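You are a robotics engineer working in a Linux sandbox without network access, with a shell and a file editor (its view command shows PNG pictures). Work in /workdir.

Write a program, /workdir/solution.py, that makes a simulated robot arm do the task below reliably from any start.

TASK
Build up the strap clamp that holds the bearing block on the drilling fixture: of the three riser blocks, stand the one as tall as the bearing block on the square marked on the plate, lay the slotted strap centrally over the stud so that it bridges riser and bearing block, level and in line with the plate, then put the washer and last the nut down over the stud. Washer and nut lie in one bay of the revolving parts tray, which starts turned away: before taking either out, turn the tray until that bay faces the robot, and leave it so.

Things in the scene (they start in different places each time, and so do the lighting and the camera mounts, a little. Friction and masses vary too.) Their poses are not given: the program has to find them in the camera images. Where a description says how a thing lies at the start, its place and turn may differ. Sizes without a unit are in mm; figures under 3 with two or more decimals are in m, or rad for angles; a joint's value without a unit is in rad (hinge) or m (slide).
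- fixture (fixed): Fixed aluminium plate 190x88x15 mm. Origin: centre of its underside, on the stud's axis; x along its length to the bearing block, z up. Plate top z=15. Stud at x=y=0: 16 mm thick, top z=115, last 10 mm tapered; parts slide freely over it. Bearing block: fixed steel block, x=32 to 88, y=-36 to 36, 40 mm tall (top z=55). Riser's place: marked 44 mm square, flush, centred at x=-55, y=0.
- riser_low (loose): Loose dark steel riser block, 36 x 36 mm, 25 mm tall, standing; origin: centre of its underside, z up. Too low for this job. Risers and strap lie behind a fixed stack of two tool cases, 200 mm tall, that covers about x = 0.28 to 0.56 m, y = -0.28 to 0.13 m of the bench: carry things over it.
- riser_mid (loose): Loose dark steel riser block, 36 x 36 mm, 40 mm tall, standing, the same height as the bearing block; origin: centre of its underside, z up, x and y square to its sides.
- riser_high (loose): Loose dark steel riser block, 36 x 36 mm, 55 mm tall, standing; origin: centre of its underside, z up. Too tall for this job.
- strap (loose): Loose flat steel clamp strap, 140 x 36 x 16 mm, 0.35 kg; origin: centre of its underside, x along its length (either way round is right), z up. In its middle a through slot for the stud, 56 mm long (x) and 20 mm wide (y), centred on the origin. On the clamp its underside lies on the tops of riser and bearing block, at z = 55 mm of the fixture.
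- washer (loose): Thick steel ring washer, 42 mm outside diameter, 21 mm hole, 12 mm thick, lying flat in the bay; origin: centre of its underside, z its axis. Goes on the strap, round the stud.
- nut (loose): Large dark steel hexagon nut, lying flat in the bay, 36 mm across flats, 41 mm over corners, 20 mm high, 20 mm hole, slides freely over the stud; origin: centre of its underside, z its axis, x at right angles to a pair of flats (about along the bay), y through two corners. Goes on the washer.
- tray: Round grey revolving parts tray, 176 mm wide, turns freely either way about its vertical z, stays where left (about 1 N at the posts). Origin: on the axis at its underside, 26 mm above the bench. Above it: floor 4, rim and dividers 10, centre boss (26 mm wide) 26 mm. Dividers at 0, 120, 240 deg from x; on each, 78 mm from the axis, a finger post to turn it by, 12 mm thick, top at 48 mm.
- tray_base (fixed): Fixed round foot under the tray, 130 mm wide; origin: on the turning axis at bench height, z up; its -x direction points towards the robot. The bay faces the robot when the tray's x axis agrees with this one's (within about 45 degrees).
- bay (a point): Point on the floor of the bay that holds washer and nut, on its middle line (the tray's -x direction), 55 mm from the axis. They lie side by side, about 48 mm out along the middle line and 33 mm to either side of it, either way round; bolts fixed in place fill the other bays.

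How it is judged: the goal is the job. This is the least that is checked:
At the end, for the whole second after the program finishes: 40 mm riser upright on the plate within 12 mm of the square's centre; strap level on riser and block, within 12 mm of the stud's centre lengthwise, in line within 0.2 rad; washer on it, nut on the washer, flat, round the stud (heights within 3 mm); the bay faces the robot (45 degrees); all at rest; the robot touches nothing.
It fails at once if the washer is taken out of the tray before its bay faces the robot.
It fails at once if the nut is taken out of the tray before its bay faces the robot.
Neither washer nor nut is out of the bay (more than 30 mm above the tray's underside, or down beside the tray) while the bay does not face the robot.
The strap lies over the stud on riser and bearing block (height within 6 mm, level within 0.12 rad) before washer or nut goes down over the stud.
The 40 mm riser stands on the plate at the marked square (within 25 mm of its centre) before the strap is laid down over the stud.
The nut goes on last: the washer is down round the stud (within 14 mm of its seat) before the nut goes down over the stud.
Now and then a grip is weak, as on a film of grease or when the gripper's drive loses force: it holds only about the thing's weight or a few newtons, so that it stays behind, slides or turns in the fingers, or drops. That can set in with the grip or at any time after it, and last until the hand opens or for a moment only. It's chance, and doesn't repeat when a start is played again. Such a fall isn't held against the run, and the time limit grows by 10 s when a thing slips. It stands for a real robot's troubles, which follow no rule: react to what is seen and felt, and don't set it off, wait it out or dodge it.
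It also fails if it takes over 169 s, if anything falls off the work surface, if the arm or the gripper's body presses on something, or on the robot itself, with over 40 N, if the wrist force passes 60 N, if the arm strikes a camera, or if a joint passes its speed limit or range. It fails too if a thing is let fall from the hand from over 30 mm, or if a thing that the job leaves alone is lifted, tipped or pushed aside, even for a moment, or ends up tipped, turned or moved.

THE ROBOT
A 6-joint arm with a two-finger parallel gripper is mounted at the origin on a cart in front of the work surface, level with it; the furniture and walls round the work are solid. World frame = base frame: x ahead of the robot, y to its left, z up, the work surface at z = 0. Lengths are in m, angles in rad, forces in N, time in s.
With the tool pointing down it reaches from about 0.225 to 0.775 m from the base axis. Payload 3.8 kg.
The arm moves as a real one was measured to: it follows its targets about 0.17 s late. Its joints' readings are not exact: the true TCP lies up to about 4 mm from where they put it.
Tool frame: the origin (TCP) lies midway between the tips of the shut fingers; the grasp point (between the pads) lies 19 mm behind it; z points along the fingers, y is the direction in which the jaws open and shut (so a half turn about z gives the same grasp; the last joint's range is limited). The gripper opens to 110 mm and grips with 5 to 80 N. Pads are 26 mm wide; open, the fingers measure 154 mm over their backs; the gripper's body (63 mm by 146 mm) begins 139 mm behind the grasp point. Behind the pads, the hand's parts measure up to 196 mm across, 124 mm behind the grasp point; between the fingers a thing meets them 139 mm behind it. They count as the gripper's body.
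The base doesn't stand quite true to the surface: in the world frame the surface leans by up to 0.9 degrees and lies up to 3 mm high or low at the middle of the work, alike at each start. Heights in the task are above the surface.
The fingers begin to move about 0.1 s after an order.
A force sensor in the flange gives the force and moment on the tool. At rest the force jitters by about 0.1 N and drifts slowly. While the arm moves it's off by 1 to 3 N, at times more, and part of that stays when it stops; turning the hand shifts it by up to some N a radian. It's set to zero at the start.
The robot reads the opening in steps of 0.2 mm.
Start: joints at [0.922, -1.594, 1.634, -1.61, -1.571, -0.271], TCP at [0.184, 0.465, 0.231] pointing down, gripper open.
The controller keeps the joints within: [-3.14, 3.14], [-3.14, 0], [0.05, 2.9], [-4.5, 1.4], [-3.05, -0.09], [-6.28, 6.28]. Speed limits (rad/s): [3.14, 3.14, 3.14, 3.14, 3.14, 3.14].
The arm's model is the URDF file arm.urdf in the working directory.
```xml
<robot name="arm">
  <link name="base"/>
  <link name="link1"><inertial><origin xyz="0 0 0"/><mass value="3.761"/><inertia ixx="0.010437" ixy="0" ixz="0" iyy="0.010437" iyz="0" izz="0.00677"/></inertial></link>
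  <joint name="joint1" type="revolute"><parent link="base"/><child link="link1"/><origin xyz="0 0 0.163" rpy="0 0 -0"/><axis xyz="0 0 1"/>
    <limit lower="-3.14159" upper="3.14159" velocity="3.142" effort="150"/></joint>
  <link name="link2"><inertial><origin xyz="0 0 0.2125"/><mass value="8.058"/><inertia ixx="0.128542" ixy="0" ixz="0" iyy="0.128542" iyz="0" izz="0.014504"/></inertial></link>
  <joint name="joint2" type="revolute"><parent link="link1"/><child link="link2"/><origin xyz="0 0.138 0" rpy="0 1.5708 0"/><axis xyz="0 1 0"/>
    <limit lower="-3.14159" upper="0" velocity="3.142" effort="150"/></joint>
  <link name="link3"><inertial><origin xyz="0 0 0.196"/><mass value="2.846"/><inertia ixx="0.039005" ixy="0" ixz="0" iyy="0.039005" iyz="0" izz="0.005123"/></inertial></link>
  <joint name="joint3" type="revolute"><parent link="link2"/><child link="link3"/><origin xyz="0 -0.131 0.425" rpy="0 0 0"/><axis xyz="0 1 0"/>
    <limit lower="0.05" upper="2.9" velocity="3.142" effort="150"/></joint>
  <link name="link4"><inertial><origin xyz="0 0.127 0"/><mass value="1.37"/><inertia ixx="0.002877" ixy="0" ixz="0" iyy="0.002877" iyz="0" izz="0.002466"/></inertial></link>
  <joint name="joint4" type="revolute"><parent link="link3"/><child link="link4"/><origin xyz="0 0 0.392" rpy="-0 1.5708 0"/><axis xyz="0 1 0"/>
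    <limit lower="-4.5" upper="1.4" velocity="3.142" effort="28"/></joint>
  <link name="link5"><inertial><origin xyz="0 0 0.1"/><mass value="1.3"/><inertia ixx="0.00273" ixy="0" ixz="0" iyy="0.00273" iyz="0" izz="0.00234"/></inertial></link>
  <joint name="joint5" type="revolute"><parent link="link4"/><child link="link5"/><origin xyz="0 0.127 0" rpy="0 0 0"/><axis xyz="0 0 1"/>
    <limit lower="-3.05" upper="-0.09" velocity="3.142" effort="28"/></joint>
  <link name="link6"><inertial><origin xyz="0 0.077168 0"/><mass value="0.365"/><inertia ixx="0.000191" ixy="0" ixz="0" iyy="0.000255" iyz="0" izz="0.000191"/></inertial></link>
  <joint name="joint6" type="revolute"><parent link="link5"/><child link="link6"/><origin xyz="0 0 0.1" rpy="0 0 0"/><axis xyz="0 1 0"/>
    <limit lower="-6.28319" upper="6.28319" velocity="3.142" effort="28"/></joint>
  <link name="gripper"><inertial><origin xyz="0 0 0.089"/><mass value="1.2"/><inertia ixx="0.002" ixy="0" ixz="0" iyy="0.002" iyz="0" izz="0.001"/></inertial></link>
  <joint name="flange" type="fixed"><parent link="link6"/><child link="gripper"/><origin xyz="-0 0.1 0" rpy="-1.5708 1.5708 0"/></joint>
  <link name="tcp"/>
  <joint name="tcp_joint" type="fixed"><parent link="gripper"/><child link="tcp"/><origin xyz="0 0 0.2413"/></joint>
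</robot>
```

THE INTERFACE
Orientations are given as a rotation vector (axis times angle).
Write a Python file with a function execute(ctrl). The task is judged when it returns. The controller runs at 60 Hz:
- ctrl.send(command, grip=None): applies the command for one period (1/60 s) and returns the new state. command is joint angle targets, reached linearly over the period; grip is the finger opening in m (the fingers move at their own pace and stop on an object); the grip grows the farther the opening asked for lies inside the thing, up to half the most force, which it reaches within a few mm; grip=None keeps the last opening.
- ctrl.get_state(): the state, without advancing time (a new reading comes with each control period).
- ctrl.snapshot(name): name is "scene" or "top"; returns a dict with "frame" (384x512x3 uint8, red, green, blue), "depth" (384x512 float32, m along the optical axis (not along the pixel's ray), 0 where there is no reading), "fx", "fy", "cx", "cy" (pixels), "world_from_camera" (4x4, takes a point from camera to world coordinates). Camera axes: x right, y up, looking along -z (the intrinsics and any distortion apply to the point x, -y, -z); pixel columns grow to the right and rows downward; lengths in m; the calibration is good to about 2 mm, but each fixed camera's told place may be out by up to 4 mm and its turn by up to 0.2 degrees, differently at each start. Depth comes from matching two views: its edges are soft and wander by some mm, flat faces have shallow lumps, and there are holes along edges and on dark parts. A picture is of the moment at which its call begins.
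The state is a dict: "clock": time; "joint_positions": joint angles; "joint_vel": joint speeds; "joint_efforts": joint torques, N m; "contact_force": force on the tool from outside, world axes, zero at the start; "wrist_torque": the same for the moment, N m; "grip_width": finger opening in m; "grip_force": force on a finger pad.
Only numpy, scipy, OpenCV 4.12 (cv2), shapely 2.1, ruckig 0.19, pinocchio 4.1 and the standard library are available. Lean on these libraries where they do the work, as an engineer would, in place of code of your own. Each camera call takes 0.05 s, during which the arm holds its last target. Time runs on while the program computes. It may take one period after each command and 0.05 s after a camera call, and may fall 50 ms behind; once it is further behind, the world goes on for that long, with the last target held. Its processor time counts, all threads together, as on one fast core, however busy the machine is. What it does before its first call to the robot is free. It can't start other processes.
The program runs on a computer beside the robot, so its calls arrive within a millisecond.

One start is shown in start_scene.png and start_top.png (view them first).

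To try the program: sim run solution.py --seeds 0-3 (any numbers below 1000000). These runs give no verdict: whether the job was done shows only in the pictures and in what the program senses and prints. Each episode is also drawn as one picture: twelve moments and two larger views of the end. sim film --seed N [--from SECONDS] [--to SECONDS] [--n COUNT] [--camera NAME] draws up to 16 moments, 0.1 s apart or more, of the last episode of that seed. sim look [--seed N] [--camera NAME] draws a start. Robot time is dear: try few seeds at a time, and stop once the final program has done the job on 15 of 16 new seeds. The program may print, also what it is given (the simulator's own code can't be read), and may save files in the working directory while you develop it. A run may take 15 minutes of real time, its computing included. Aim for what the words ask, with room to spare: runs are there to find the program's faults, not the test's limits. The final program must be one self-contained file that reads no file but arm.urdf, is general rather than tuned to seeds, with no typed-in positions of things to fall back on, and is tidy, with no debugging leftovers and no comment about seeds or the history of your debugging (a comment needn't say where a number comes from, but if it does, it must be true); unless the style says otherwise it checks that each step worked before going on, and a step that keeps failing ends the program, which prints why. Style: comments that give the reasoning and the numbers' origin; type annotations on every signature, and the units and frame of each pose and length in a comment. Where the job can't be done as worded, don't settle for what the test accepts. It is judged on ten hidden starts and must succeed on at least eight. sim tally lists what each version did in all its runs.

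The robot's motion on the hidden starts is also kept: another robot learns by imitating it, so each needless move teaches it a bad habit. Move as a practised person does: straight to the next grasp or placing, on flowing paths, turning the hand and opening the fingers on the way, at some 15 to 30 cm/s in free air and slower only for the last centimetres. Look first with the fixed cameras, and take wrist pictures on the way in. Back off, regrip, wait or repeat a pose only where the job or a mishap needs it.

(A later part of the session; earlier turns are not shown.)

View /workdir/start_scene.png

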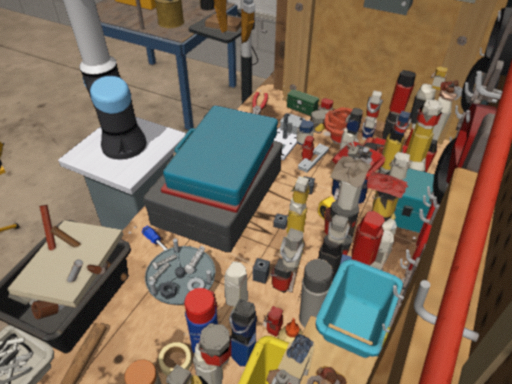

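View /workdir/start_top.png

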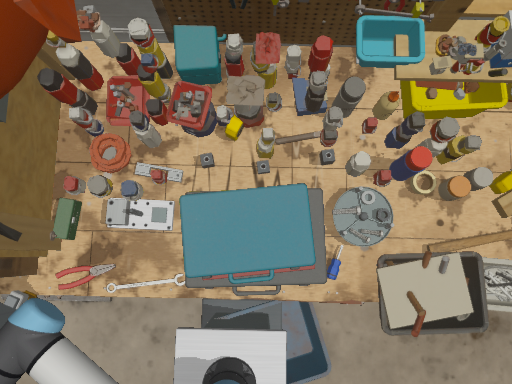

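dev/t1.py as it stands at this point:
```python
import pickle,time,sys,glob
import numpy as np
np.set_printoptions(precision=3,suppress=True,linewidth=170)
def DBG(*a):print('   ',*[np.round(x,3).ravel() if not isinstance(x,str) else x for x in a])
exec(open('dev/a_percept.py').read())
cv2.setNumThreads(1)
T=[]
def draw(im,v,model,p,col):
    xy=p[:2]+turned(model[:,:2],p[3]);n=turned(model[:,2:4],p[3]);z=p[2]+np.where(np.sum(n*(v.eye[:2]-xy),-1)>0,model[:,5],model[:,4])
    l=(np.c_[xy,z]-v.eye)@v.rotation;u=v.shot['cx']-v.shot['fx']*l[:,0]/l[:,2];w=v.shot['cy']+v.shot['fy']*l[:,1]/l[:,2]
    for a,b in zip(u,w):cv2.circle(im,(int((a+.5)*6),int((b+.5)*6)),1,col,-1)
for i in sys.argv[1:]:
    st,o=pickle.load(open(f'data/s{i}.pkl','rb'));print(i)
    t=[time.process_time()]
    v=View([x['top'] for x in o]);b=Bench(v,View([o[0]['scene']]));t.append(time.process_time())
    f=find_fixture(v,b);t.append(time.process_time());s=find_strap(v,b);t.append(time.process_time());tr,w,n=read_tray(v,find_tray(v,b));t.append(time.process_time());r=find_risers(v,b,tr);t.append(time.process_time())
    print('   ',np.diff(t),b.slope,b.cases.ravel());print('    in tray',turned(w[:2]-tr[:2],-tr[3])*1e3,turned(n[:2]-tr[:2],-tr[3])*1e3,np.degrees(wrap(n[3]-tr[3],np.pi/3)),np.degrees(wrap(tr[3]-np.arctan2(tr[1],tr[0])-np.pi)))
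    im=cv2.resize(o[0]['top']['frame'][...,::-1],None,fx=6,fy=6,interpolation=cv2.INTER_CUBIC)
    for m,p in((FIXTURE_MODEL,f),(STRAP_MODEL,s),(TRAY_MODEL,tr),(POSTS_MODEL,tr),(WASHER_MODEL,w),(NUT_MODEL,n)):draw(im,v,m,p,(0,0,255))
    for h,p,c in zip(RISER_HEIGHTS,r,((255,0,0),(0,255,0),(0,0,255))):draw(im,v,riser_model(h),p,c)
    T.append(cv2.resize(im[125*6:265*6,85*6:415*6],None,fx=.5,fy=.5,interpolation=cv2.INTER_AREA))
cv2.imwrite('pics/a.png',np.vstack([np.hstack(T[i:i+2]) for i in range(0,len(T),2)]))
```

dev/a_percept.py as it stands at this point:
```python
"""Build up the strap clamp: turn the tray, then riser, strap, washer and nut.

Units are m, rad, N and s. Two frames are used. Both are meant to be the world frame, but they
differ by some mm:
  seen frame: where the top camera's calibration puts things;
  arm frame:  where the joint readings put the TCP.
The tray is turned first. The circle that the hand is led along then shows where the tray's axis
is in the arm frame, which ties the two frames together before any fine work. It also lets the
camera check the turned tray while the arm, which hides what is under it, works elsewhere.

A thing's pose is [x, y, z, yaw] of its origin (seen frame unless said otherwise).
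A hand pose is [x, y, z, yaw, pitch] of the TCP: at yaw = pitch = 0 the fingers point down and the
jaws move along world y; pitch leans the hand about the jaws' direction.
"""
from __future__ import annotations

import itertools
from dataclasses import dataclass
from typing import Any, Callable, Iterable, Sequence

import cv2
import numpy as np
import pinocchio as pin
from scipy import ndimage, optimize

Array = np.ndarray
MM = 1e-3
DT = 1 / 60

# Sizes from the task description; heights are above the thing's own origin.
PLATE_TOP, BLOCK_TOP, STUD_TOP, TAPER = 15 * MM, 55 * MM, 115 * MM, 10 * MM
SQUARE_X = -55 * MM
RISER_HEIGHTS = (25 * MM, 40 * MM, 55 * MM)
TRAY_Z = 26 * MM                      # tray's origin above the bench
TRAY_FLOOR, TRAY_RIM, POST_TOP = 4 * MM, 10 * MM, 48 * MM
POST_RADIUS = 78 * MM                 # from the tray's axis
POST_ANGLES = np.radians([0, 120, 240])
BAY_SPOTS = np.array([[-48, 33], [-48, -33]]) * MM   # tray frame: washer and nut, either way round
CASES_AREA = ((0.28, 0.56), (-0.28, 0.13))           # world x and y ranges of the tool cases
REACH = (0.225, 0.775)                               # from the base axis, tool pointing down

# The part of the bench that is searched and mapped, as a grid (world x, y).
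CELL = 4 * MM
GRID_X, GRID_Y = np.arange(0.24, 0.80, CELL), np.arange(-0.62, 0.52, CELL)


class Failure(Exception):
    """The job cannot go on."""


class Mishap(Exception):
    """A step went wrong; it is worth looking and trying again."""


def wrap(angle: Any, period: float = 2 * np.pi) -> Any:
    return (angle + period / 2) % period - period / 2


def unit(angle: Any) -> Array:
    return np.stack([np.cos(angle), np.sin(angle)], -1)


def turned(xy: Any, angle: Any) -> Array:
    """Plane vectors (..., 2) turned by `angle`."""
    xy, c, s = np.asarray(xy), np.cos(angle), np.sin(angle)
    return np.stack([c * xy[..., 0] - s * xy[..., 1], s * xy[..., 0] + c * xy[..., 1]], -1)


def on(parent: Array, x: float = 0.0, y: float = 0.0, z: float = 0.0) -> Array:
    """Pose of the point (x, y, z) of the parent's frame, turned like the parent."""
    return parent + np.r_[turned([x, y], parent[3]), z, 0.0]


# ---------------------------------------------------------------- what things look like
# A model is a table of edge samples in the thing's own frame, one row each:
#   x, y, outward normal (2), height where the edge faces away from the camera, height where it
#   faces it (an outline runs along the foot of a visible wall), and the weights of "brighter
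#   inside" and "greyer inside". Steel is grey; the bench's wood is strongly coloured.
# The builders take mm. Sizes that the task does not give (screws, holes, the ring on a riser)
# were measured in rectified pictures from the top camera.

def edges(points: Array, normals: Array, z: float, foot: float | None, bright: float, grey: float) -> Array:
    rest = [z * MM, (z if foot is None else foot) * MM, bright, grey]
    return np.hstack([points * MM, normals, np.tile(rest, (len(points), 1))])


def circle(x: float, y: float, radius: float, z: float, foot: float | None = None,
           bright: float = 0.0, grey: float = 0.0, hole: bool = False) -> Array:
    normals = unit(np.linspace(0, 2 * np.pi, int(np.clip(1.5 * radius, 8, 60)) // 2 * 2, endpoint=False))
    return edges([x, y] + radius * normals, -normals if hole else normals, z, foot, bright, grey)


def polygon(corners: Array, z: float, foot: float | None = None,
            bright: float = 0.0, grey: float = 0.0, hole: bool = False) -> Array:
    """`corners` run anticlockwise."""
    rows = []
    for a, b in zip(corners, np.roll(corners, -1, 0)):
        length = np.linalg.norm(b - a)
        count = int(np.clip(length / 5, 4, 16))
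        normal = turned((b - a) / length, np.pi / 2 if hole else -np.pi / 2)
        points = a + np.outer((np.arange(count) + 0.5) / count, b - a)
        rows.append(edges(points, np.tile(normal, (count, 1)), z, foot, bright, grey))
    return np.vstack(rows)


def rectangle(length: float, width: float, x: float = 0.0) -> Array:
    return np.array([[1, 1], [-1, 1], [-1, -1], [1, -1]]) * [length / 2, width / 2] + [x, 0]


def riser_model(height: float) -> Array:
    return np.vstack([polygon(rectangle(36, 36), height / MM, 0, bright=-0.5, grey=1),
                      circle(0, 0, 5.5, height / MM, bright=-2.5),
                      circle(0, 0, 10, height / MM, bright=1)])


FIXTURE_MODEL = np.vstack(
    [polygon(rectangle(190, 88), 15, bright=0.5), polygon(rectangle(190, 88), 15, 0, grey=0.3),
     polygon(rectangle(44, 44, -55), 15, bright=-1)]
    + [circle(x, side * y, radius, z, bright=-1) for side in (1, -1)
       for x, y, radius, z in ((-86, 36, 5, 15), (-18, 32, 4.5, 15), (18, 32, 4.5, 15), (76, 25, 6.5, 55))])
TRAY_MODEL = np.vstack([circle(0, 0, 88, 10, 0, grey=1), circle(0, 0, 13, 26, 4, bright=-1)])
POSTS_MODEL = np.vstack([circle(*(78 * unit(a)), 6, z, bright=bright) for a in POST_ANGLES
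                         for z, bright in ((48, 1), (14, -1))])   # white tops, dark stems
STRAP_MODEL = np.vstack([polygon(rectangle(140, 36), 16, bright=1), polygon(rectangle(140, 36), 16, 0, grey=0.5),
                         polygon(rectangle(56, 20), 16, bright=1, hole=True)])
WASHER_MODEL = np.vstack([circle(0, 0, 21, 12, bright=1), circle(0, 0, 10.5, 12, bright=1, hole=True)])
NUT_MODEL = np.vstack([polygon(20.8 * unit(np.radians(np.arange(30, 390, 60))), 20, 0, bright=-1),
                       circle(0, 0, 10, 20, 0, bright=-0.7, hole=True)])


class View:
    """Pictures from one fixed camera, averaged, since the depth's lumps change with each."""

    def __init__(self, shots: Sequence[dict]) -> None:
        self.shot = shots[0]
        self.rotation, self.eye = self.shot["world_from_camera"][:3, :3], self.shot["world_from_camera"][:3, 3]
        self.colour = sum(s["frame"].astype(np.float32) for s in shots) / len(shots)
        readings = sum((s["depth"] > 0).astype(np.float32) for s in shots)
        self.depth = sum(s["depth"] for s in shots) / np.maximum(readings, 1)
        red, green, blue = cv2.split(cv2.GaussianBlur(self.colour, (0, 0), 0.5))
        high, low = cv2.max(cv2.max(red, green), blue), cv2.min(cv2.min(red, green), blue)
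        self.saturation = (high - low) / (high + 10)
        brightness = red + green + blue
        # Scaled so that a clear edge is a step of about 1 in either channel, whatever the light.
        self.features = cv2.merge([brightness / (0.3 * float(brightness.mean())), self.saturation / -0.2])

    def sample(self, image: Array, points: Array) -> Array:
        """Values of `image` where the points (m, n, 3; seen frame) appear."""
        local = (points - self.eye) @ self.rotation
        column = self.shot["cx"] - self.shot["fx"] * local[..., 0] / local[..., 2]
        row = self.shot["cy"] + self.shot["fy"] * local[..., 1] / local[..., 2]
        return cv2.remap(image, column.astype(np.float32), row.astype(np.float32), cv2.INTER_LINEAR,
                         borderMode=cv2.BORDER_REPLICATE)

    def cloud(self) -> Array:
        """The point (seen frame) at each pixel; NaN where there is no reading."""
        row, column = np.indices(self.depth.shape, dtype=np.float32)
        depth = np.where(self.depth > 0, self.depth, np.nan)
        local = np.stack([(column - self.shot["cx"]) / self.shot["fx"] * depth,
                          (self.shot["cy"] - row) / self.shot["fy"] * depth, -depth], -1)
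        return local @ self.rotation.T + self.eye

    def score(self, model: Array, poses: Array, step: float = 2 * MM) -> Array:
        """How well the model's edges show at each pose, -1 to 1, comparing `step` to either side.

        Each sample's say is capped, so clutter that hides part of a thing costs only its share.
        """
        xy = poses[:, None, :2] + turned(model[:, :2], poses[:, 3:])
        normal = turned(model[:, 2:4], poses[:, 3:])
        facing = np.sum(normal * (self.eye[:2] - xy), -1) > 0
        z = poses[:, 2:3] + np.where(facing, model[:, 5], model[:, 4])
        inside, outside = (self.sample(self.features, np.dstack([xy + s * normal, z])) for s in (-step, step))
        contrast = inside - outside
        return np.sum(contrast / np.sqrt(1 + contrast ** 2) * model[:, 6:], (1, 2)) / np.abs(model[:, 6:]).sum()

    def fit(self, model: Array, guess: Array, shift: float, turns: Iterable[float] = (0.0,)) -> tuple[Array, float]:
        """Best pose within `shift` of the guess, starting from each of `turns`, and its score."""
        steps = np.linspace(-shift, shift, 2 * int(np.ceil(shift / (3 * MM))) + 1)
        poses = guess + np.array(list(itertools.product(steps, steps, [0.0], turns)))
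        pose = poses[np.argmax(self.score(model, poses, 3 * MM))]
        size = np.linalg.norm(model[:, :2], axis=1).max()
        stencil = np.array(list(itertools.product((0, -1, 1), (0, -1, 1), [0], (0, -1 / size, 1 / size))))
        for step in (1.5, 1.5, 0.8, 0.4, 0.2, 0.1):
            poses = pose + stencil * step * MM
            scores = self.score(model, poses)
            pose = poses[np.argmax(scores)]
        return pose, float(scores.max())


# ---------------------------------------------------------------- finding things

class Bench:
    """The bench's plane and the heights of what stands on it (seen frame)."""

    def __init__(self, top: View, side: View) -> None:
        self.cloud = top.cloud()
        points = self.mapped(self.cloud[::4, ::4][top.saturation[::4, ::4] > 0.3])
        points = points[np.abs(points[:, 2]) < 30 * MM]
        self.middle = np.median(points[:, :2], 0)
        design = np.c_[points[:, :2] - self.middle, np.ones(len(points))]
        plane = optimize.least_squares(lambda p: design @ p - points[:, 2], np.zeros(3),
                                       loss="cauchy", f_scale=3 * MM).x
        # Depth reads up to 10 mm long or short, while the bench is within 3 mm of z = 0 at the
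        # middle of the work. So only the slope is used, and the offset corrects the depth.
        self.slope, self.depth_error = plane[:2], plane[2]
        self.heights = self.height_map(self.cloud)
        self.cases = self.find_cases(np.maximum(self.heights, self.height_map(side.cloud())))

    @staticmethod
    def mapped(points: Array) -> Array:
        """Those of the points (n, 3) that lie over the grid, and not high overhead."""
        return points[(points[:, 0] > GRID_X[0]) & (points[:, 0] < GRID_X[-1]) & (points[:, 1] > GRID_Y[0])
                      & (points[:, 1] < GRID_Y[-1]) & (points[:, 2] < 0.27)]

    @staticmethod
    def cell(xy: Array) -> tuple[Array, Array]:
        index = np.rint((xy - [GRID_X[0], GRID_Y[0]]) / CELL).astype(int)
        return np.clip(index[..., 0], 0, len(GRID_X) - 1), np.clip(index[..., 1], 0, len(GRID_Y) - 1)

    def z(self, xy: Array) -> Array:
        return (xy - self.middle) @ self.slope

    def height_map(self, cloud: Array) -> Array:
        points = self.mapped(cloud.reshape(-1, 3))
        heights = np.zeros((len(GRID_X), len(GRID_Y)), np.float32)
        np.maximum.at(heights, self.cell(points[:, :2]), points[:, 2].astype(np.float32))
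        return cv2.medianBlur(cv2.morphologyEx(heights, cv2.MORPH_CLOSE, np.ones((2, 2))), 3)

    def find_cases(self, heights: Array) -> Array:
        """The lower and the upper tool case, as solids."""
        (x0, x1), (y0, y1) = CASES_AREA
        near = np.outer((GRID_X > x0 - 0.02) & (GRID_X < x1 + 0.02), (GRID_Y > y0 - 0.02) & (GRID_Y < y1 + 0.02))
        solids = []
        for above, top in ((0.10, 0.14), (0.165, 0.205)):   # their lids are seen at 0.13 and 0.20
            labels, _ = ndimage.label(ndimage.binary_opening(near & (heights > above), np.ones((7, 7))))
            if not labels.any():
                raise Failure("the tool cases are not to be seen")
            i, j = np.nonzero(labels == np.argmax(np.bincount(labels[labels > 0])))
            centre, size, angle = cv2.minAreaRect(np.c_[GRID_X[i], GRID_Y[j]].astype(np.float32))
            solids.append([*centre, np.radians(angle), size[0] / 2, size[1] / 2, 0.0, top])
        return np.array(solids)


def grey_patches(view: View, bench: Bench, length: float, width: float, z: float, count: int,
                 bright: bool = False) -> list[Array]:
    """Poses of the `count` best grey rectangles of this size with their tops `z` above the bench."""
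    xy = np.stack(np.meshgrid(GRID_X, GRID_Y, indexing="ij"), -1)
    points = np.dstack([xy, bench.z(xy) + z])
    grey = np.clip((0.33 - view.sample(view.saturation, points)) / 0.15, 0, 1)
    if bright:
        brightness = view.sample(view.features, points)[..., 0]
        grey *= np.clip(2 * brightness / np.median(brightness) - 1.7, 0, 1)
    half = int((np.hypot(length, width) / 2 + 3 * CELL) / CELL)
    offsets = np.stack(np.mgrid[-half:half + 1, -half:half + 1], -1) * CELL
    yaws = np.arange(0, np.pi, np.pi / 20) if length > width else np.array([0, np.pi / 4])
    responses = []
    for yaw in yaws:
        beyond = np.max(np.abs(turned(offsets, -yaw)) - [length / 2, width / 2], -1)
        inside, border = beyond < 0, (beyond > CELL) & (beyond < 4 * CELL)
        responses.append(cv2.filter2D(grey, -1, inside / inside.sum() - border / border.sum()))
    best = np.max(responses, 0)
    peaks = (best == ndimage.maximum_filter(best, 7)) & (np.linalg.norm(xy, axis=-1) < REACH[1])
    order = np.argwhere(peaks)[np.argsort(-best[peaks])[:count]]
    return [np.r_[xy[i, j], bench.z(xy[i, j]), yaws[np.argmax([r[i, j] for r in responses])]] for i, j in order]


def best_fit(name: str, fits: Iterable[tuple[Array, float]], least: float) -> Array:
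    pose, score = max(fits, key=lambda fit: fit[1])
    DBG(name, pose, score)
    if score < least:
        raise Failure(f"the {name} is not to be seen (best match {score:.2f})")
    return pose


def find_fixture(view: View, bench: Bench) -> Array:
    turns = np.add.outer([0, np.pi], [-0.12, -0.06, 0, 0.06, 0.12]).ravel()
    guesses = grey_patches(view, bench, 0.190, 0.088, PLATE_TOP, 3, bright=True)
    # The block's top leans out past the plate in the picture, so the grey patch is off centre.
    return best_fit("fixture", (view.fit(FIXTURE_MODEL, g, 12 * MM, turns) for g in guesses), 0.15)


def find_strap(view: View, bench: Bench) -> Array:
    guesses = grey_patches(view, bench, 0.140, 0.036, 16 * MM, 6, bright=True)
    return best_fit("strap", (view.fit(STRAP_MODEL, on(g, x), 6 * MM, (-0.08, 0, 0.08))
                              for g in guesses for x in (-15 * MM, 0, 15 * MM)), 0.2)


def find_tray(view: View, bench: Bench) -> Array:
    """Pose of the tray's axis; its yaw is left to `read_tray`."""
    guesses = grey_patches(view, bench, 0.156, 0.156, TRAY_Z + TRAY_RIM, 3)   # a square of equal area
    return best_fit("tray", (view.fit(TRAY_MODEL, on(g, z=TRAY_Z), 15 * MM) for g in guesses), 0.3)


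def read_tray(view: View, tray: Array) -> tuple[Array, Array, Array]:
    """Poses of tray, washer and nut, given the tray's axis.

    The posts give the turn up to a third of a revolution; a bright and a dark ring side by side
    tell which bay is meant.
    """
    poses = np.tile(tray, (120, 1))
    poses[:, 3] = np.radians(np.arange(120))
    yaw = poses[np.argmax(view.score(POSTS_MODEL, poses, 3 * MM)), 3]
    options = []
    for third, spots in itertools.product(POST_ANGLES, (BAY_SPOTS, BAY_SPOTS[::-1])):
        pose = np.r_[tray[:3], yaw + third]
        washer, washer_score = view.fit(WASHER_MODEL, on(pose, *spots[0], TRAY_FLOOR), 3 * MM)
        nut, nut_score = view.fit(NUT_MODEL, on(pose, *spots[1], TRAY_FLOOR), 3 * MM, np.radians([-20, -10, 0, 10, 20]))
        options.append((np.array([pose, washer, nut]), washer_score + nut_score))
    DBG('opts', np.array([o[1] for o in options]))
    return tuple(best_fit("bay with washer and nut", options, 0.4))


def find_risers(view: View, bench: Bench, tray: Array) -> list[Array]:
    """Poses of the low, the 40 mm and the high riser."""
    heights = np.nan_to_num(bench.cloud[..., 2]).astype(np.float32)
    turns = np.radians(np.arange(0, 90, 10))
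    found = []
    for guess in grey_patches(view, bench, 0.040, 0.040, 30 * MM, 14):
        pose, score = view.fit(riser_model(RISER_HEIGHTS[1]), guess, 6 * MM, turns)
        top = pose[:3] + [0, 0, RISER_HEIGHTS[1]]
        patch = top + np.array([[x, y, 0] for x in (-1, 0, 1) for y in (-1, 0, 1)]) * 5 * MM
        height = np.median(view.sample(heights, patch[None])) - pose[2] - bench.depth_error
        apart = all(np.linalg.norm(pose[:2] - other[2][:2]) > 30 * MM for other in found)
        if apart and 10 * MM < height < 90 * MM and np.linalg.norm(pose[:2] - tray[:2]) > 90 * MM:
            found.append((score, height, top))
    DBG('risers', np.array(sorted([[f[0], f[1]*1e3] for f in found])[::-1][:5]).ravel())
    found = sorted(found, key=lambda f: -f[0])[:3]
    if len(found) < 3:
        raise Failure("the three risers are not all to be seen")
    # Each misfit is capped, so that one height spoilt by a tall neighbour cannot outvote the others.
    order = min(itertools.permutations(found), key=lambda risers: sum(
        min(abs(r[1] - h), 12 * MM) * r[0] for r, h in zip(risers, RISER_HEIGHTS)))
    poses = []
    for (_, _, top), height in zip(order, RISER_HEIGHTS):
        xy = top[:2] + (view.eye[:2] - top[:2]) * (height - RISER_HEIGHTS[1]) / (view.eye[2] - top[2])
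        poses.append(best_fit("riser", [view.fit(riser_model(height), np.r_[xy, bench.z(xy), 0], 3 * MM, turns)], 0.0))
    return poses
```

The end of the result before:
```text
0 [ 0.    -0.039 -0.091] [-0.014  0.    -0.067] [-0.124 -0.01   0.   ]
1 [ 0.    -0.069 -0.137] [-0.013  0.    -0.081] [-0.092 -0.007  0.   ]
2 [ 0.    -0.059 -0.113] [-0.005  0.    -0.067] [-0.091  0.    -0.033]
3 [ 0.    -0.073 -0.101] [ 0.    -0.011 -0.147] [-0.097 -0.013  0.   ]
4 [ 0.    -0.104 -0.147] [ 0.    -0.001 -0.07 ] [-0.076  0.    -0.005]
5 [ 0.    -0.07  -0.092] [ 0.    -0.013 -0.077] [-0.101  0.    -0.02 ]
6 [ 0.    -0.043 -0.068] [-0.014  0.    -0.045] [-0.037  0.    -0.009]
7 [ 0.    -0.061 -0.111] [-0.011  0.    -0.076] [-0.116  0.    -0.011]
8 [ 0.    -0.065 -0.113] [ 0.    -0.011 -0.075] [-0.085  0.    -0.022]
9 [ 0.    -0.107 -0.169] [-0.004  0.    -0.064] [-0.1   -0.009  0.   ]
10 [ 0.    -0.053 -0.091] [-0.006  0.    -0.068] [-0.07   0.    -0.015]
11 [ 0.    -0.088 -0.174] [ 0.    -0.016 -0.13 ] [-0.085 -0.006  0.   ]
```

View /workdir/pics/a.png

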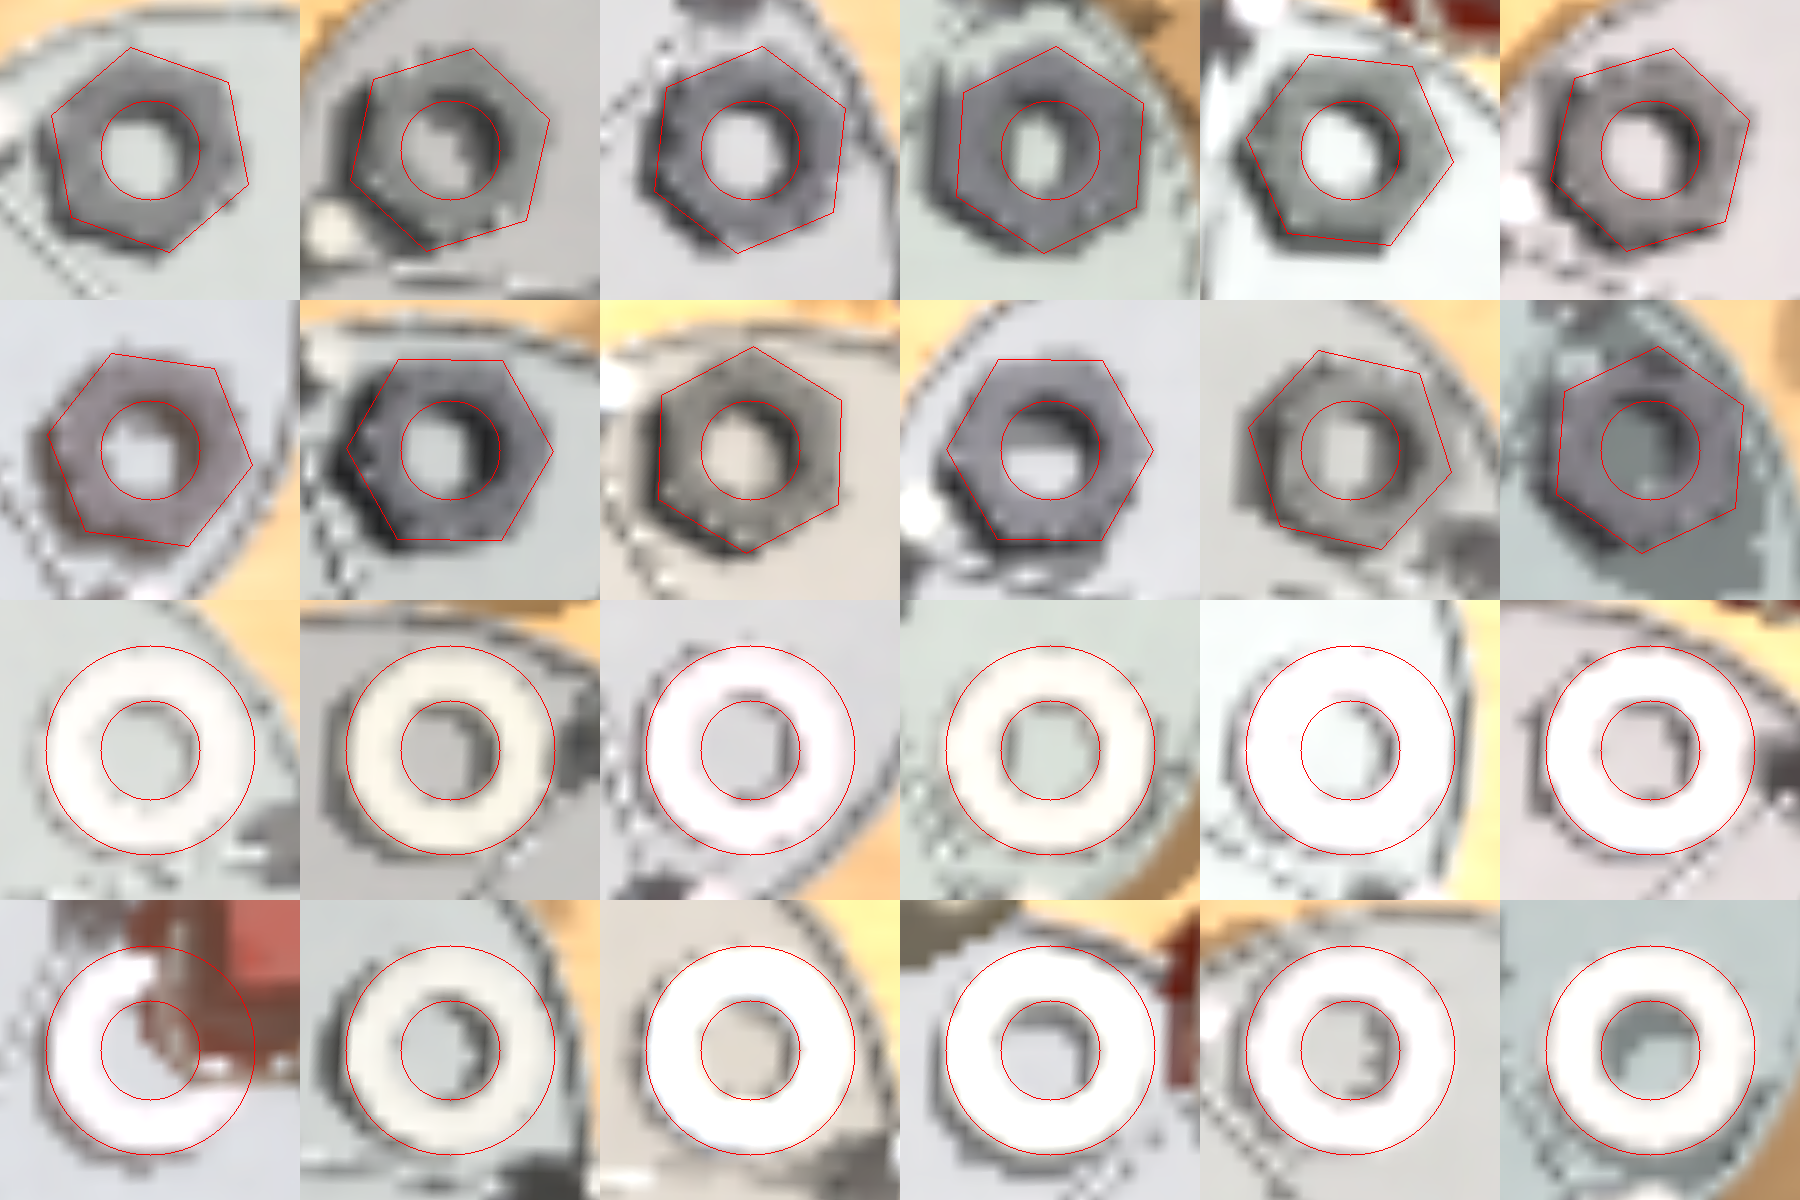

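```bash
cd /workdir; python - <<'E'
s=open('dev/a_percept.py').read()
a=s.index("    # Each misfit is capped, so that one height")
s=s[:a]+'''    fits, misfit = {}, np.zeros((3, 3))
    for (i, (_, seen_height, top)), (j, height) in itertools.product(enumerate(found), enumerate(RISER_HEIGHTS)):
        xy = top[:2] + (view.eye[:2] - top[:2]) * (height - RISER_HEIGHTS[1]) / (view.eye[2] - top[2])
        fits[i, j], score = view.fit(riser_model(height), np.r_[xy, bench.z(xy), 0], 3 * MM, turns)
        # Two witnesses: the depth (capped, as a tall neighbour spoils it) and how long the walls
        # look, which is worth about 0.06 of score for one size up or down.
        misfit[i, j] = min(abs(seen_height - height) / (15 * MM), 1) - score / 0.08
    order = optimize.linear_sum_assignment(misfit.T)[1]
    return [fits[i, j] for j, i in enumerate(order)]
'''
open('dev/a_percept.py','w').write(s)
E
cat > dev/b_motion.py <<'E'


# ---------------------------------------------------------------- room for the hand
# A solid is an upright prism with rounded corners, one row each:
#   centre x, y, yaw, half length, half width, corner radius added round these, z of its top.

def solid(pose: Array, top: float, length: float = 0.0, width: float = 0.0, radius: float = 0.0) -> Array:
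    return np.array([pose[0], pose[1], pose[3], length / 2, width / 2, radius, pose[2] + top])


def clearance(points: Array, solids: Array) -> Array:
    """Least distance of each set of points (..., n, 3) from the solids; negative inside them."""
    beyond = np.abs(turned(points[..., None, :2] - solids[:, :2], -solids[:, 2])) - solids[:, 3:5]
    beside = np.linalg.norm(np.maximum(beyond, 0), axis=-1) + np.minimum(beyond.max(-1), 0) - solids[:, 5]
    return np.maximum(beside, points[..., None, 2] - solids[:, 6]).min((-1, -2))


def hand_rotation(yaw: float, pitch: float) -> Array:
    return pin.rpy.rpyToMatrix(np.pi, pitch, yaw)


def hand_outline(opening: float) -> Array:
    """Points on the fingers and the gripper's body, tool frame.

    The fingers are wedges: 8 mm thick at the tip (a guess from pictures, on the safe side), 22 mm
    behind the pad and 43 mm at the root (from the described 154 and 196 mm over their backs).
    """
    points = []
    for back in np.array([0, 10, 22, 38, 60, 85, 110, 143]) * MM:
        thickness = np.interp(back / MM, [0, 38, 110], [8, 22, 43]) * MM
        half_width = 13 * MM if back < 0.12 else 25 * MM
        points += [[x * half_width, side * (opening / 2 + y), -back]
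                   for x in (-1, 0, 1) for y in (0, thickness) for side in (-1, 1)]
    body = polygon(rectangle(63, 146), 0)[::2, :2]
    return np.vstack([points] + [np.c_[body, np.full(len(body), -back)] for back in (0.158, 0.2)])


def carried(points: Array, hand_poses: Array) -> Array:
    """Tool-frame points (n, 3) in the world, for each of the hand poses (m, 5)."""
    return np.array([points @ hand_rotation(*pose[3:]).T + pose[:3] for pose in hand_poses])


def smoothstep(share: Array) -> Array:
    return share * share * (3 - 2 * share)


# ---------------------------------------------------------------- moving and feeling
CRUISE_SPEED, ACCELERATION, TURN_RATE = 0.28, 0.9, 1.8   # m/s, m/s^2, rad/s
# The arm is about 10 N/mm stiff and stops late: touching at CREEP_SPEED peaks at some 12 N.
CREEP_SPEED = 0.015
BRAKING = 4.0            # 1/s: speed allowed per metre still to go before a touch is expected
HOVER = 25 * MM          # the straight way down begins this far above the first possible touch
TOUCH_FORCE, KNOCK_FORCE = 3.0, 20.0
SQUEEZE = 10 * MM        # how far inside a thing the fingers are sent, for the full grip
# Sideways force at the tips is read from the moment, which is ten times quieter than the force.
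MOMENT_ARM = 0.3


class Arm:
    """The robot, commanded in hand poses (arm frame)."""

    def __init__(self, ctrl: Any) -> None:
        self.ctrl = ctrl
        self.model = pin.buildModelFromUrdf("arm.urdf")
        self.data, self.tcp = self.model.createData(), self.model.getFrameId("tcp")
        self.state = ctrl.get_state()
        self.joints = np.array(self.state["joint_positions"])
        frame = self.frame(self.joints)
        self.target = np.r_[frame.translation, np.arctan2(frame.rotation[1, 0], frame.rotation[0, 0]), 0.0]
        self.position = frame.translation     # measured TCP
        self.opening = self.width             # commanded
        self.held_width: float | None = None  # width of the thing that should be between the fingers
        self.rest = self.wrench()             # what the sensor reads when nothing is touched

    @property
    def width(self) -> float:
        return float(self.state["grip_width"])

    def frame(self, joints: Array) -> pin.SE3:
        pin.framesForwardKinematics(self.model, self.data, joints)
        return self.data.oMf[self.tcp].copy()

    def wrist_angle(self, pose: Array) -> float:
        """About where the last joint would stand at this hand pose."""
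        swing = np.arctan2(pose[1], pose[0]) - np.arctan2(self.target[1], self.target[0])
        return self.joints[5] + swing - (pose[3] - self.target[3])

    def wrench(self) -> Array:
        """Force on the fingertips (world axes), with its level part taken from the moment."""
        moment = self.state["wrist_torque"]
        return np.array([-moment[1] / MOMENT_ARM, moment[0] / MOMENT_ARM, self.state["contact_force"][2]])

    def felt(self, settle: bool) -> Array:
        """Force over the sensor's wandering zero; with `settle`, that zero follows the reading."""
        force = self.wrench() - self.rest
        if settle:
            self.rest += force * DT / 0.2
        return force

    def step(self, pose: Array) -> None:
        """Command the pose for one period."""
        rotation, joints = hand_rotation(*pose[3:]), self.joints
        for _ in range(2):
            frame = self.frame(joints)
            error = np.r_[pose[:3] - frame.translation, pin.log3(rotation @ frame.rotation.T)]
            jacobian = pin.computeFrameJacobian(self.model, self.data, joints, self.tcp, pin.LOCAL_WORLD_ALIGNED)
            joints = joints + np.linalg.solve(jacobian, error)
        if np.any(np.abs(joints - self.joints) > 0.95 * self.model.velocityLimit * DT):
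            raise Failure("the way leads out of the arm's reach")
        self.joints, self.target = joints, pose.copy()
        self.state = self.ctrl.send(joints, self.opening)
        self.position = self.frame(np.array(self.state["joint_positions"])).translation
        if self.held_width is not None and self.width < self.held_width - 4 * MM:
            self.held_width = None
            raise Mishap("it slipped out of the fingers")

    def wait(self, seconds: float, until: Callable[[], bool] = lambda: False) -> None:
        for _ in range(round(seconds / DT)):
            self.step(self.target)
            if until():
                break

    def follow(self, path: Array, end_speed: float = 0.0, opening: float | None = None, open_above: float = 0.0) -> None:
        """Move along the hand poses without stopping; go to `opening` once above z = `open_above`."""
        moves = np.diff(path, axis=0)
        keep = np.linalg.norm(moves, axis=1) > 1e-6
        path, moves = path[np.r_[True, keep]], moves[keep]
        if not len(moves):
            return
        # A turn counts as a length, so that the speed limit holds the turning rate too.
        moves = moves * np.r_[1, 1, 1, [CRUISE_SPEED / TURN_RATE] * 2]
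        lengths = np.linalg.norm(moves, axis=1)
        bend = np.linalg.norm(np.diff(moves / lengths[:, None], axis=0), axis=1) / (lengths[1:] + lengths[:-1]) * 2
        speed = np.r_[0, np.minimum(CRUISE_SPEED, np.sqrt(1.5 * ACCELERATION / (bend + 1e-9))), end_speed]
        for i, length in enumerate(lengths):
            speed[i + 1] = min(speed[i + 1], np.sqrt(speed[i] ** 2 + 2 * ACCELERATION * length))
        for i, length in reversed(list(enumerate(lengths))):
            speed[i] = min(speed[i], np.sqrt(speed[i + 1] ** 2 + 2 * ACCELERATION * length))
        times = np.r_[0, np.cumsum(2 * lengths / (speed[1:] + speed[:-1] + 1e-6))]
        ticks = np.linspace(0, times[-1], int(np.ceil(times[-1] / DT)) + 1)[1:]
        for pose in np.transpose([np.interp(ticks, times, column) for column in path.T]):
            if opening is not None and self.position[2] > open_above:
                self.opening = opening
            self.step(pose)
            if np.linalg.norm(self.felt(settle=True)) > KNOCK_FORCE:
                self.step(np.r_[(self.position + self.target[:3]) / 2, self.target[3:]])
                raise Mishap("the hand knocked against something")

    def rise(self, height: float) -> None:
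        self.follow(np.linspace(self.target, self.target + [0, 0, height, 0, 0], 30))

    def lower(self, lowest: float, slow: Sequence[tuple[float, float]], speed: float = 0.0,
              give_way: bool = False) -> bool:
        """Go straight down to z = `lowest` at most; true if something stopped the hand first.

        It creeps through the `slow` ranges of z (top, bottom), where a touch is expected. With
        `give_way` it moves aside when pushed aside, so the stud's taper leads a part into line.
        """
        touched, pressing, resting = False, 0, 0
        for _ in range(round(8 / DT)):
            pose = self.target.copy()
            force = self.felt(settle=not touched and self.position[2] > slow[0][0])
            aside = np.linalg.norm(force[:2])
            limit = TOUCH_FORCE + 30 * speed   # the force reading is rougher at speed
            touched |= force[2] > limit or (aside > 2.5 and speed < 0.05)
            # Part of a push from below shows as a sideways force, through friction and leverage.
            push = aside - 0.5 - 0.3 * max(force[2], 0)
            yielding = give_way and push > 0 and (touched or self.position[2] < slow[0][0])
            if yielding:
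                pose[:2] += force[:2] / aside * min(push * 4 * MM, 10 * MM) * DT
            if force[2] > (limit if not pressing else 1.5) or (touched and aside > 8):
                if not pressing:   # take back what the arm still lags behind its target
                    pose[2] = self.position[2] + 0.02 * speed
                pressing, resting, speed = pressing + 1, 0 if yielding else resting + 1, 0.0
                if resting > (10 if give_way else 3) or pressing > 60:
                    return True
            else:
                pressing = resting = 0
                gap = min(max(pose[2] - top, 0) if pose[2] > bottom else np.inf for top, bottom in slow)
                speed = min(speed + ACCELERATION * DT, CREEP_SPEED + BRAKING * gap, 0.15)
                pose[2] = max(pose[2] - speed * DT, lowest)
                if self.position[2] < lowest + 1.2 * MM:
                    return False
            self.step(pose)
        return True

    def grip(self, width: float, meanwhile: Callable[[], None] = lambda: None) -> None:
        """Close on a thing of this width. `meanwhile` runs while the fingers travel."""
        self.opening = max(width - SQUEEZE, 0.0)
        self.step(self.target)
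        meanwhile()
        self.wait(0.5, lambda: self.state["grip_force"] > 25 and self.width < width + 1.5 * MM)
        self.wait(0.05)
        DBG('grip', self.width * 1e3, self.state["grip_force"])
        if not -3 * MM < self.width - width < 6 * MM:
            raise Mishap(f"the fingers closed to {self.width / MM:.0f} mm, not {width / MM:.0f} mm")
        self.held_width = width

    def release(self, opening: float, meanwhile: Callable[[], None] = lambda: None) -> None:
        self.held_width, self.opening = None, opening
        self.step(self.target)
        meanwhile()
        self.wait(0.5, lambda: self.width > opening - 3 * MM)

    def crank(self, centre: Array, angle: float) -> Array:
        """Lead a held post round `centre` (xy) by `angle`; returns the TCP's track (n, 2).

        The axis is only known to some mm, so the circle's centre gives way to the radial force.
        """
        start, centre, track = self.target.copy(), centre.copy(), []
        ticks = round((0.8 + 1.5 * abs(angle) / TURN_RATE) / DT)
        radius = start[:2] - centre
        for turn in angle * smoothstep(np.minimum(np.arange(1, ticks + 12) / ticks, 1)):
            outward = turned(radius, turn) / np.linalg.norm(radius)
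            force = self.felt(settle=False)
            if np.linalg.norm(force) > 1.5 * KNOCK_FORCE:
                raise Mishap("the tray does not turn freely")
            centre += outward * (force[:2] @ outward) * 0.8 * MM * DT
            self.step(np.r_[centre + turned(radius, turn), start[2], start[3] + turn, 0.0])
            track.append(self.position[:2])
        return np.array(track)
E
cat > dev/c_task.py <<'E'


# ---------------------------------------------------------------- the job

@dataclass
class Part:
    name: str
    model: Array
    size: tuple[float, float, float]   # length, width (gripped), height
    symmetry: float                    # yaw step after which it is gripped alike
    across: float                      # hand yaw, relative to the part's, that puts the pads on its sides
    tip_heights: tuple[float, ...]     # of the fingertips above its underside, best first
    seat: tuple[float, float]          # x and z of its origin on the clamp, fixture frame
    on_stud: bool
    pose: Array | None = None

    @property
    def round(self) -> bool:
        return self.symmetry < np.pi / 2

    def solid(self) -> Array:
        length, width, height = self.size
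        if self.round:
            return solid(self.pose, height, radius=21 * MM)
        return solid(self.pose, height, length, width)


class Job:
    def __init__(self, ctrl: Any) -> None:
        self.ctrl, self.arm = ctrl, Arm(ctrl)
        view = self.look(6)
        self.bench = Bench(view, View([ctrl.snapshot("scene")]))
        self.fixture = find_fixture(view, self.bench)
        self.tray, washer, nut = read_tray(view, find_tray(view, self.bench))
        low, riser, high = find_risers(view, self.bench, self.tray)
        self.spare_risers = [solid(low, RISER_HEIGHTS[0], 36 * MM, 36 * MM), solid(high, RISER_HEIGHTS[2], 36 * MM, 36 * MM)]
        self.parts = self.riser, self.strap, self.washer, self.nut = [
            Part("riser", riser_model(40 * MM), (36 * MM, 36 * MM, 40 * MM), np.pi / 2, 0, (12 * MM, 22 * MM),
                 (SQUARE_X, PLATE_TOP), False, riser),
            Part("strap", STRAP_MODEL, (140 * MM, 36 * MM, 16 * MM), np.pi, 0, (4 * MM,),
                 (0, BLOCK_TOP), True, find_strap(view, self.bench)),
            Part("washer", WASHER_MODEL, (42 * MM, 42 * MM, 12 * MM), np.pi / 18, 0, (3 * MM,),
                 (0, BLOCK_TOP + 16 * MM), True, washer),
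            Part("nut", NUT_MODEL, (36 * MM, 36 * MM, 20 * MM), np.pi / 3, np.pi / 2, (4 * MM,),
                 (0, BLOCK_TOP + 28 * MM), True, nut)]
        self.offset = np.zeros(3)        # arm frame minus seen frame, as felt at the tray
        self.stud_offset = np.zeros(3)   # what is to be added to that at the fixture
        self.rim_felt = False
        self.held: Part | None = None
        self.tip_height = 0.0            # of the fingertips above the held part's underside
        self.free_above = 0.0            # z (arm frame) from which the hand may leave sideways

    def look(self, count: int = 1) -> View:
        return View([self.ctrl.snapshot("top") for _ in range(count)])

    def solids(self, without: Part | None = None) -> Array:
        """What the hand must keep clear of, arm frame."""
        fixture, tray = self.fixture, self.tray
        rows = [*self.bench.cases, *self.spare_risers,
                solid(fixture, PLATE_TOP, 0.190, 0.088), solid(fixture, STUD_TOP, radius=8 * MM),
                solid(on(fixture, 60 * MM), BLOCK_TOP, 56 * MM, 72 * MM), solid(tray, 26 * MM, radius=13 * MM),
                *(solid(on(tray, *POST_RADIUS * unit(a)), POST_TOP, radius=6 * MM) for a in POST_ANGLES),
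                # The bolts in the other two bays, taken to be as tall as the boss.
                *(solid(on(tray + [0, 0, 0, a], 48 * MM), 26 * MM, 70 * MM, 36 * MM) for a in (-np.pi / 3, np.pi / 3)),
                *(part.solid() for part in self.parts if part is not without)]
        return np.array(rows) + np.r_[self.offset[:2], 0, 0, 0, 0, self.offset[2]]

    def choose(self, options: Sequence[tuple[Array, float]], opening: float, solids: Array) -> Array:
        """Of the (hand pose, cost) options, the one with room for the hand and little turning."""
        poses = np.array([pose for pose, _ in options])
        room = clearance(carried(hand_outline(opening), poses), solids)
        wrist = np.array([self.arm.wrist_angle(pose) for pose in poses])
        reach = np.linalg.norm(carried(np.array([[0, 0, -0.34]]), poses)[:, 0, :2], axis=1)
        cost = (np.array([cost for _, cost in options]) + np.maximum(10 * MM - room, 0) / MM
                + np.abs(wrist - self.arm.joints[5]) + 100 * ((np.abs(wrist) > 5.5) | (reach > REACH[1])))
        DBG('choose', poses[np.argmin(cost)], room[np.argmin(cost)] * 1e3)
        return poses[np.argmin(cost)]

    def yaws(self, yaw: float, symmetry: float) -> Array:
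        """All hand yaws equivalent to `yaw`, within half a turn of the present one."""
        return self.arm.target[3] + wrap(yaw - self.arm.target[3] + np.arange(0, 2 * np.pi - 1e-6, symmetry))

    def travel(self, goal: Array, opening: float | None = None, end_speed: float = CREEP_SPEED + BRAKING * HOVER) -> None:
        """Go up, across and down to the hand pose in one arch, as low and as round as there is room for."""
        arm, start = self.arm, self.arm.target
        outline, hang, spread = hand_outline(max(arm.width, opening or 0)), 0.0, 30 * MM
        if self.held:
            edge = turned(self.held.model[::4, :2], -self.held.across)
            underside = np.c_[edge, np.full(len(edge), -self.tip_height)] @ hand_rotation(0, start[4])
            outline, hang = np.vstack([outline, underside]), self.tip_height
        solids = self.solids(self.held)
        across = np.linalg.norm(goal[:2] - start[:2])
        clutter = ndimage.maximum_filter(self.bench.heights, int(2 * spread / CELL))

        def poses(share: Array, z: Array) -> Array:
            return np.c_[start[:2] + np.outer(share, goal[:2] - start[:2]), z,
                         start[3:] + np.outer(smoothstep(share), goal[3:] - start[3:])]

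        def corner(end: float, foot: float, cruise: float) -> Array:
            """The widest clear bend from the vertical at `end` (0 or 1) into the level stretch."""
            t = np.linspace(0, 1, 41)
            for width in (0.25, 0.15, 0.1, 0.06, 0.035, 0.015):
                bend = poses(np.abs(end - t ** 2 * min(width / (across + 1e-9), 0.5)), cruise - (cruise - foot) * (1 - t) ** 2)
                probes = bend[::5]
                room = clearance(carried(outline, probes), solids)
                away = np.linalg.norm(probes[:, :2] - probes[0, :2], axis=1) > 40 * MM
                over = probes[:, 2] - hang - clutter[Bench.cell(probes[:, :2])]
                if room.min() >= min(room[0] - MM, 20 * MM) and np.all(over[away] > 0):
                    break
            return bend

        line = np.linspace(0, 1, 40)
        foot = max(start[2], self.free_above)
        tallest = clutter[Bench.cell(poses(line, 0 * line)[:, :2])].max()
        cruise = max(foot + (25 * MM if foot > start[2] else 0), goal[2] + 30 * MM, tallest + hang + 25 * MM)
        while cruise < 0.3 and clearance(carried(outline, poses(line[::3], 0 * line[::3] + cruise)), solids).min() < 20 * MM:
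            cruise += 10 * MM
        up, down = corner(0, foot, cruise), corner(1, goal[2], cruise)[::-1]
        path = np.vstack([np.linspace(start, up[0], 15), up, np.linspace(up[-1], down[0], 40), down])
        path[:, 3:] = poses(np.linalg.norm(path[:, :2] - start[:2], axis=1) / (across + 1e-9), path[:, 2])[:, 3:]
        DBG('travel', arm.state['clock'], cruise, np.linalg.norm(up[-1,:2]-up[0,:2]), np.linalg.norm(down[-1,:2]-down[0,:2]))
        arm.follow(path, end_speed, opening, foot - 10 * MM)

    def descend(self, pose: Array, first_touch: float, lowest: float, slow: Sequence[tuple[float, float]],
                opening: float | None = None, give_way: bool = False) -> bool:
        """Travel to above the hand pose and go on down without a stop; see `Arm.lower`."""
        self.travel(np.r_[pose[:2], first_touch + HOVER, pose[3:]], opening)
        return self.arm.lower(lowest, slow, CREEP_SPEED + BRAKING * HOVER, give_way)

    def tray_error(self) -> float:
        """The turn that would make the bay face the robot's base."""
        return wrap(np.arctan2(self.tray[1], self.tray[0]) - self.tray[3])

    def turn_tray(self) -> None:
        arm, opening = self.arm, 38 * MM
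        centre = self.tray[:3] + self.offset
        z = centre[2] + 32 * MM   # above all that lies in the tray
        error, options = self.tray_error(), []
        for post, turn in itertools.product(self.tray[3] + POST_ANGLES, (error, error - np.copysign(2 * np.pi, error))):
            # The jaws close along the post's circle: that way the tray just turns to suit them.
            sweep = np.linspace(0, turn, 10)
            arc = np.c_[centre[:2] + POST_RADIUS * unit(post + sweep), 0 * sweep + z, post + sweep, 0 * sweep]
            room = clearance(carried(hand_outline(opening), arc), self.bench.cases).min()
            cluttered = np.mean(self.bench.heights[Bench.cell(arc[:, :2])] > z + 25 * MM)
            for yaw in self.yaws(post, np.pi):
                pose = np.r_[arc[0, :3], yaw, 0.0]
                wrist = arm.wrist_angle(pose)
                cost = (3 * abs(turn) + max(20 * MM - room, 0) / MM + 5 * cluttered + abs(wrist - arm.joints[5])
                        + 100 * (max(abs(wrist), abs(wrist - turn)) > 5.5))
                options.append((cost, pose, turn))
        _, pose, turn = min(options, key=lambda option: option[0])
        top = centre[2] + POST_TOP
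        blocked = self.descend(pose, top, z, [(z, z - 1)], opening)
        self.free_above = top + 8 * MM
        if blocked:
            raise Mishap("the fingers landed on something beside the post")
        arm.grip(12 * MM)
        track = arm.crank(centre[:2], turn)
        arm.release(30 * MM)
        fit = optimize.least_squares(lambda c: np.linalg.norm(track - c[:2], axis=1) - c[2], np.r_[centre[:2], POST_RADIUS])
        DBG('crank', turn, (fit.x[:2] - self.tray[:2]) * 1e3, fit.x[2] * 1e3, np.std(fit.fun) * 1e3)
        self.offset[:2] = fit.x[:2] - self.tray[:2]
        self.tray[3] += turn

    def check_tray(self) -> None:
        self.tray, self.washer.pose, self.nut.pose = read_tray(self.look(), self.tray)
        DBG('tray error', self.tray_error())

    def pick(self, part: Part, meanwhile: Callable[[], None] = lambda: None) -> None:
        arm, (_, width, height) = self.arm, part.size
        base = part.pose[:3] + self.offset
        opening = width + (12 if part.round else 16) * MM
        in_tray = np.linalg.norm(part.pose[:2] - self.tray[:2]) < 0.088
        # In the bay there is no room for the fingers beside a part: they stay just above the rim.
        tips = (TRAY_RIM - TRAY_FLOOR,) if in_tray else part.tip_heights
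        pitches = (0.0,) if part.round else np.radians([0, -8, 8, -16, 16, -24, 24])
        pose = self.choose([(np.r_[base + [0, 0, tip], yaw, pitch], 2 * rank + 10 * abs(pitch))
                            for yaw in self.yaws(part.pose[3] + part.across, part.symmetry)
                            for rank, tip in enumerate(tips) for pitch in pitches], opening, self.solids(part))
        z, top = pose[2], base[2] + height
        if in_tray and not self.rim_felt:
            # The washer stands only 6 mm above the rim, less than the heights' error: feel for the rim.
            touched = self.descend(pose, top, z - 8 * MM, [(z + 5 * MM, z - 1)], opening)
            DBG('rim', touched, (arm.position[2] - z) * 1e3)
            self.offset[2] += arm.position[2] - z
            self.stud_offset[2] -= 0
            self.rim_felt = True
            self.tip_height = tips[0] + 0.8 * MM
            arm.step(np.r_[pose[:2], arm.position[2] + 1.0 * MM, pose[3:]])
            arm.wait(0.1)
        else:
            z += 1.0 * MM if in_tray else 0
            touched = self.descend(pose, top, z, [(z + (3 * MM if part.tip_heights[0] < 8 * MM and not in_tray else 0), z - 1)], opening)
            DBG('pick', touched, (arm.position[2] - z) * 1e3)
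            self.tip_height = z - base[2]
        self.free_above = max(top + 10 * MM, self.tray[2] + POST_TOP + 15 * MM if in_tray else z + 45 * MM)
        arm.grip(width, meanwhile)
        self.held = part

    def place(self, part: Part, meanwhile: Callable[[], None] = lambda: None) -> None:
        arm, (_, width, height) = self.arm, part.size
        goal = on(self.fixture, part.seat[0], 0, part.seat[1])
        seat = goal[:3] + self.offset + self.stud_offset + [0, 0, self.tip_height]
        opening = width + 12 * MM
        yaws = self.yaws(goal[3], np.pi / 18 if part.round else part.symmetry)
        solids = self.solids(part)
        if part.on_stud:
            solids = self.bench.cases
        pose = self.choose([(np.r_[seat, yaw, arm.target[4]], 0.0) for yaw in yaws], opening, solids)
        tip = seat[2] + STUD_TOP - part.seat[1]
        slow = [(seat[2] + 3 * MM, -1.0)]
        if part.on_stud:
            slow.insert(0, (tip + 2 * MM, tip - TAPER))
        touched = self.descend(pose, tip if part.on_stud else seat[2] + 25 * MM, seat[2] - 8 * MM, slow, give_way=part.on_stud)
        DBG('place', part.name, touched, (arm.position - seat) * 1e3, arm.position, arm.target[3])
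        if not touched or abs(arm.position[2] - seat[2]) > 6 * MM:
            raise Failure("not seated")
        if part.on_stud:
            self.stud_offset[:2] += arm.target[:2] - seat[:2]
        arm.release(opening, meanwhile)
        part.pose, self.held = np.r_[goal[:3], arm.target[3] - part.across], None
        self.free_above = goal[2] + self.offset[2] + (STUD_TOP - part.seat[1] if part.on_stud else height + 20 * MM) + 5 * MM

    def run(self) -> None:
        self.turn_tray()
        for part in self.parts:
            self.pick(part, self.look)
            self.place(part, self.check_tray if part is self.strap else lambda: None)
        self.arm.rise(self.free_above + 20 * MM - self.arm.target[2])
        self.arm.wait(0.2)


def execute(ctrl: Any) -> None:
    cv2.setNumThreads(1)
    try:
        Job(ctrl).run()
    except (Failure, Mishap) as reason:
        print(f"Stopped: {reason}")
E
cat > dev/harness.py <<'E'


import pickle as _pk, time as _time
np.set_printoptions(precision=3, suppress=True, linewidth=200)
_EV=[]
def DBG(*a):
    _EV.append((_C.t,a))
    if a[0] not in ('opts','risers','fixture','strap','tray','bay with washer and nut','travel'): print('%.1f'%_C.t,*[x if isinstance(x,(str,bool)) else np.round(x,3) for x in a])
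class _W:
    t=0
    def __init__(s,c): s.c=c;s.log=[];s.pics=[]
    def get_state(s): return s.c.get_state()
    def send(s,q,g=None):
        g=_inject(s,g)
        st=s.c.send(q,g);s.t=st['clock'];s.log.append((np.array(q),g,st));return st
    def snapshot(s,n):
        p=s.c.snapshot(n);s.pics.append((s.t,n,p));return p
def _inject(s,g): return g
_execute=execute
def execute(ctrl):
    global _C
    _C=_W(ctrl)
    try: _execute(_C)
    finally:
        _C.snapshot('top');_C.snapshot('scene')
        name='data/run_%d.pkl'%(_time.time_ns()//1000000%100000000);print(name)
        _pk.dump((_C.log,_C.pics,_EV),open(name,'wb'))
E
cat > dev/mk.sh <<'E'
cat dev/a_percept.py dev/b_motion.py dev/c_task.py dev/harness.py > dev/run.py
E
sh dev/mk.sh; sim run dev/run.py --seeds 0
```

```text
seed 0: ran (6.96 s, 0.49 s of it while the program computed)
  peaks (forces smoothed over 0.04 s; joint_speed as a share of its limit): {'wrist_N': 4.47, 'joint_speed': 0.29}
  printed:
    5.6 grip 8.0 40.0
    Stopped: the fingers closed to 8 mm, not 12 mm
    data/run_18437042.pkl
seed 0 drawn, picture: /workdir/pics/film_15_0.png
1 run
```

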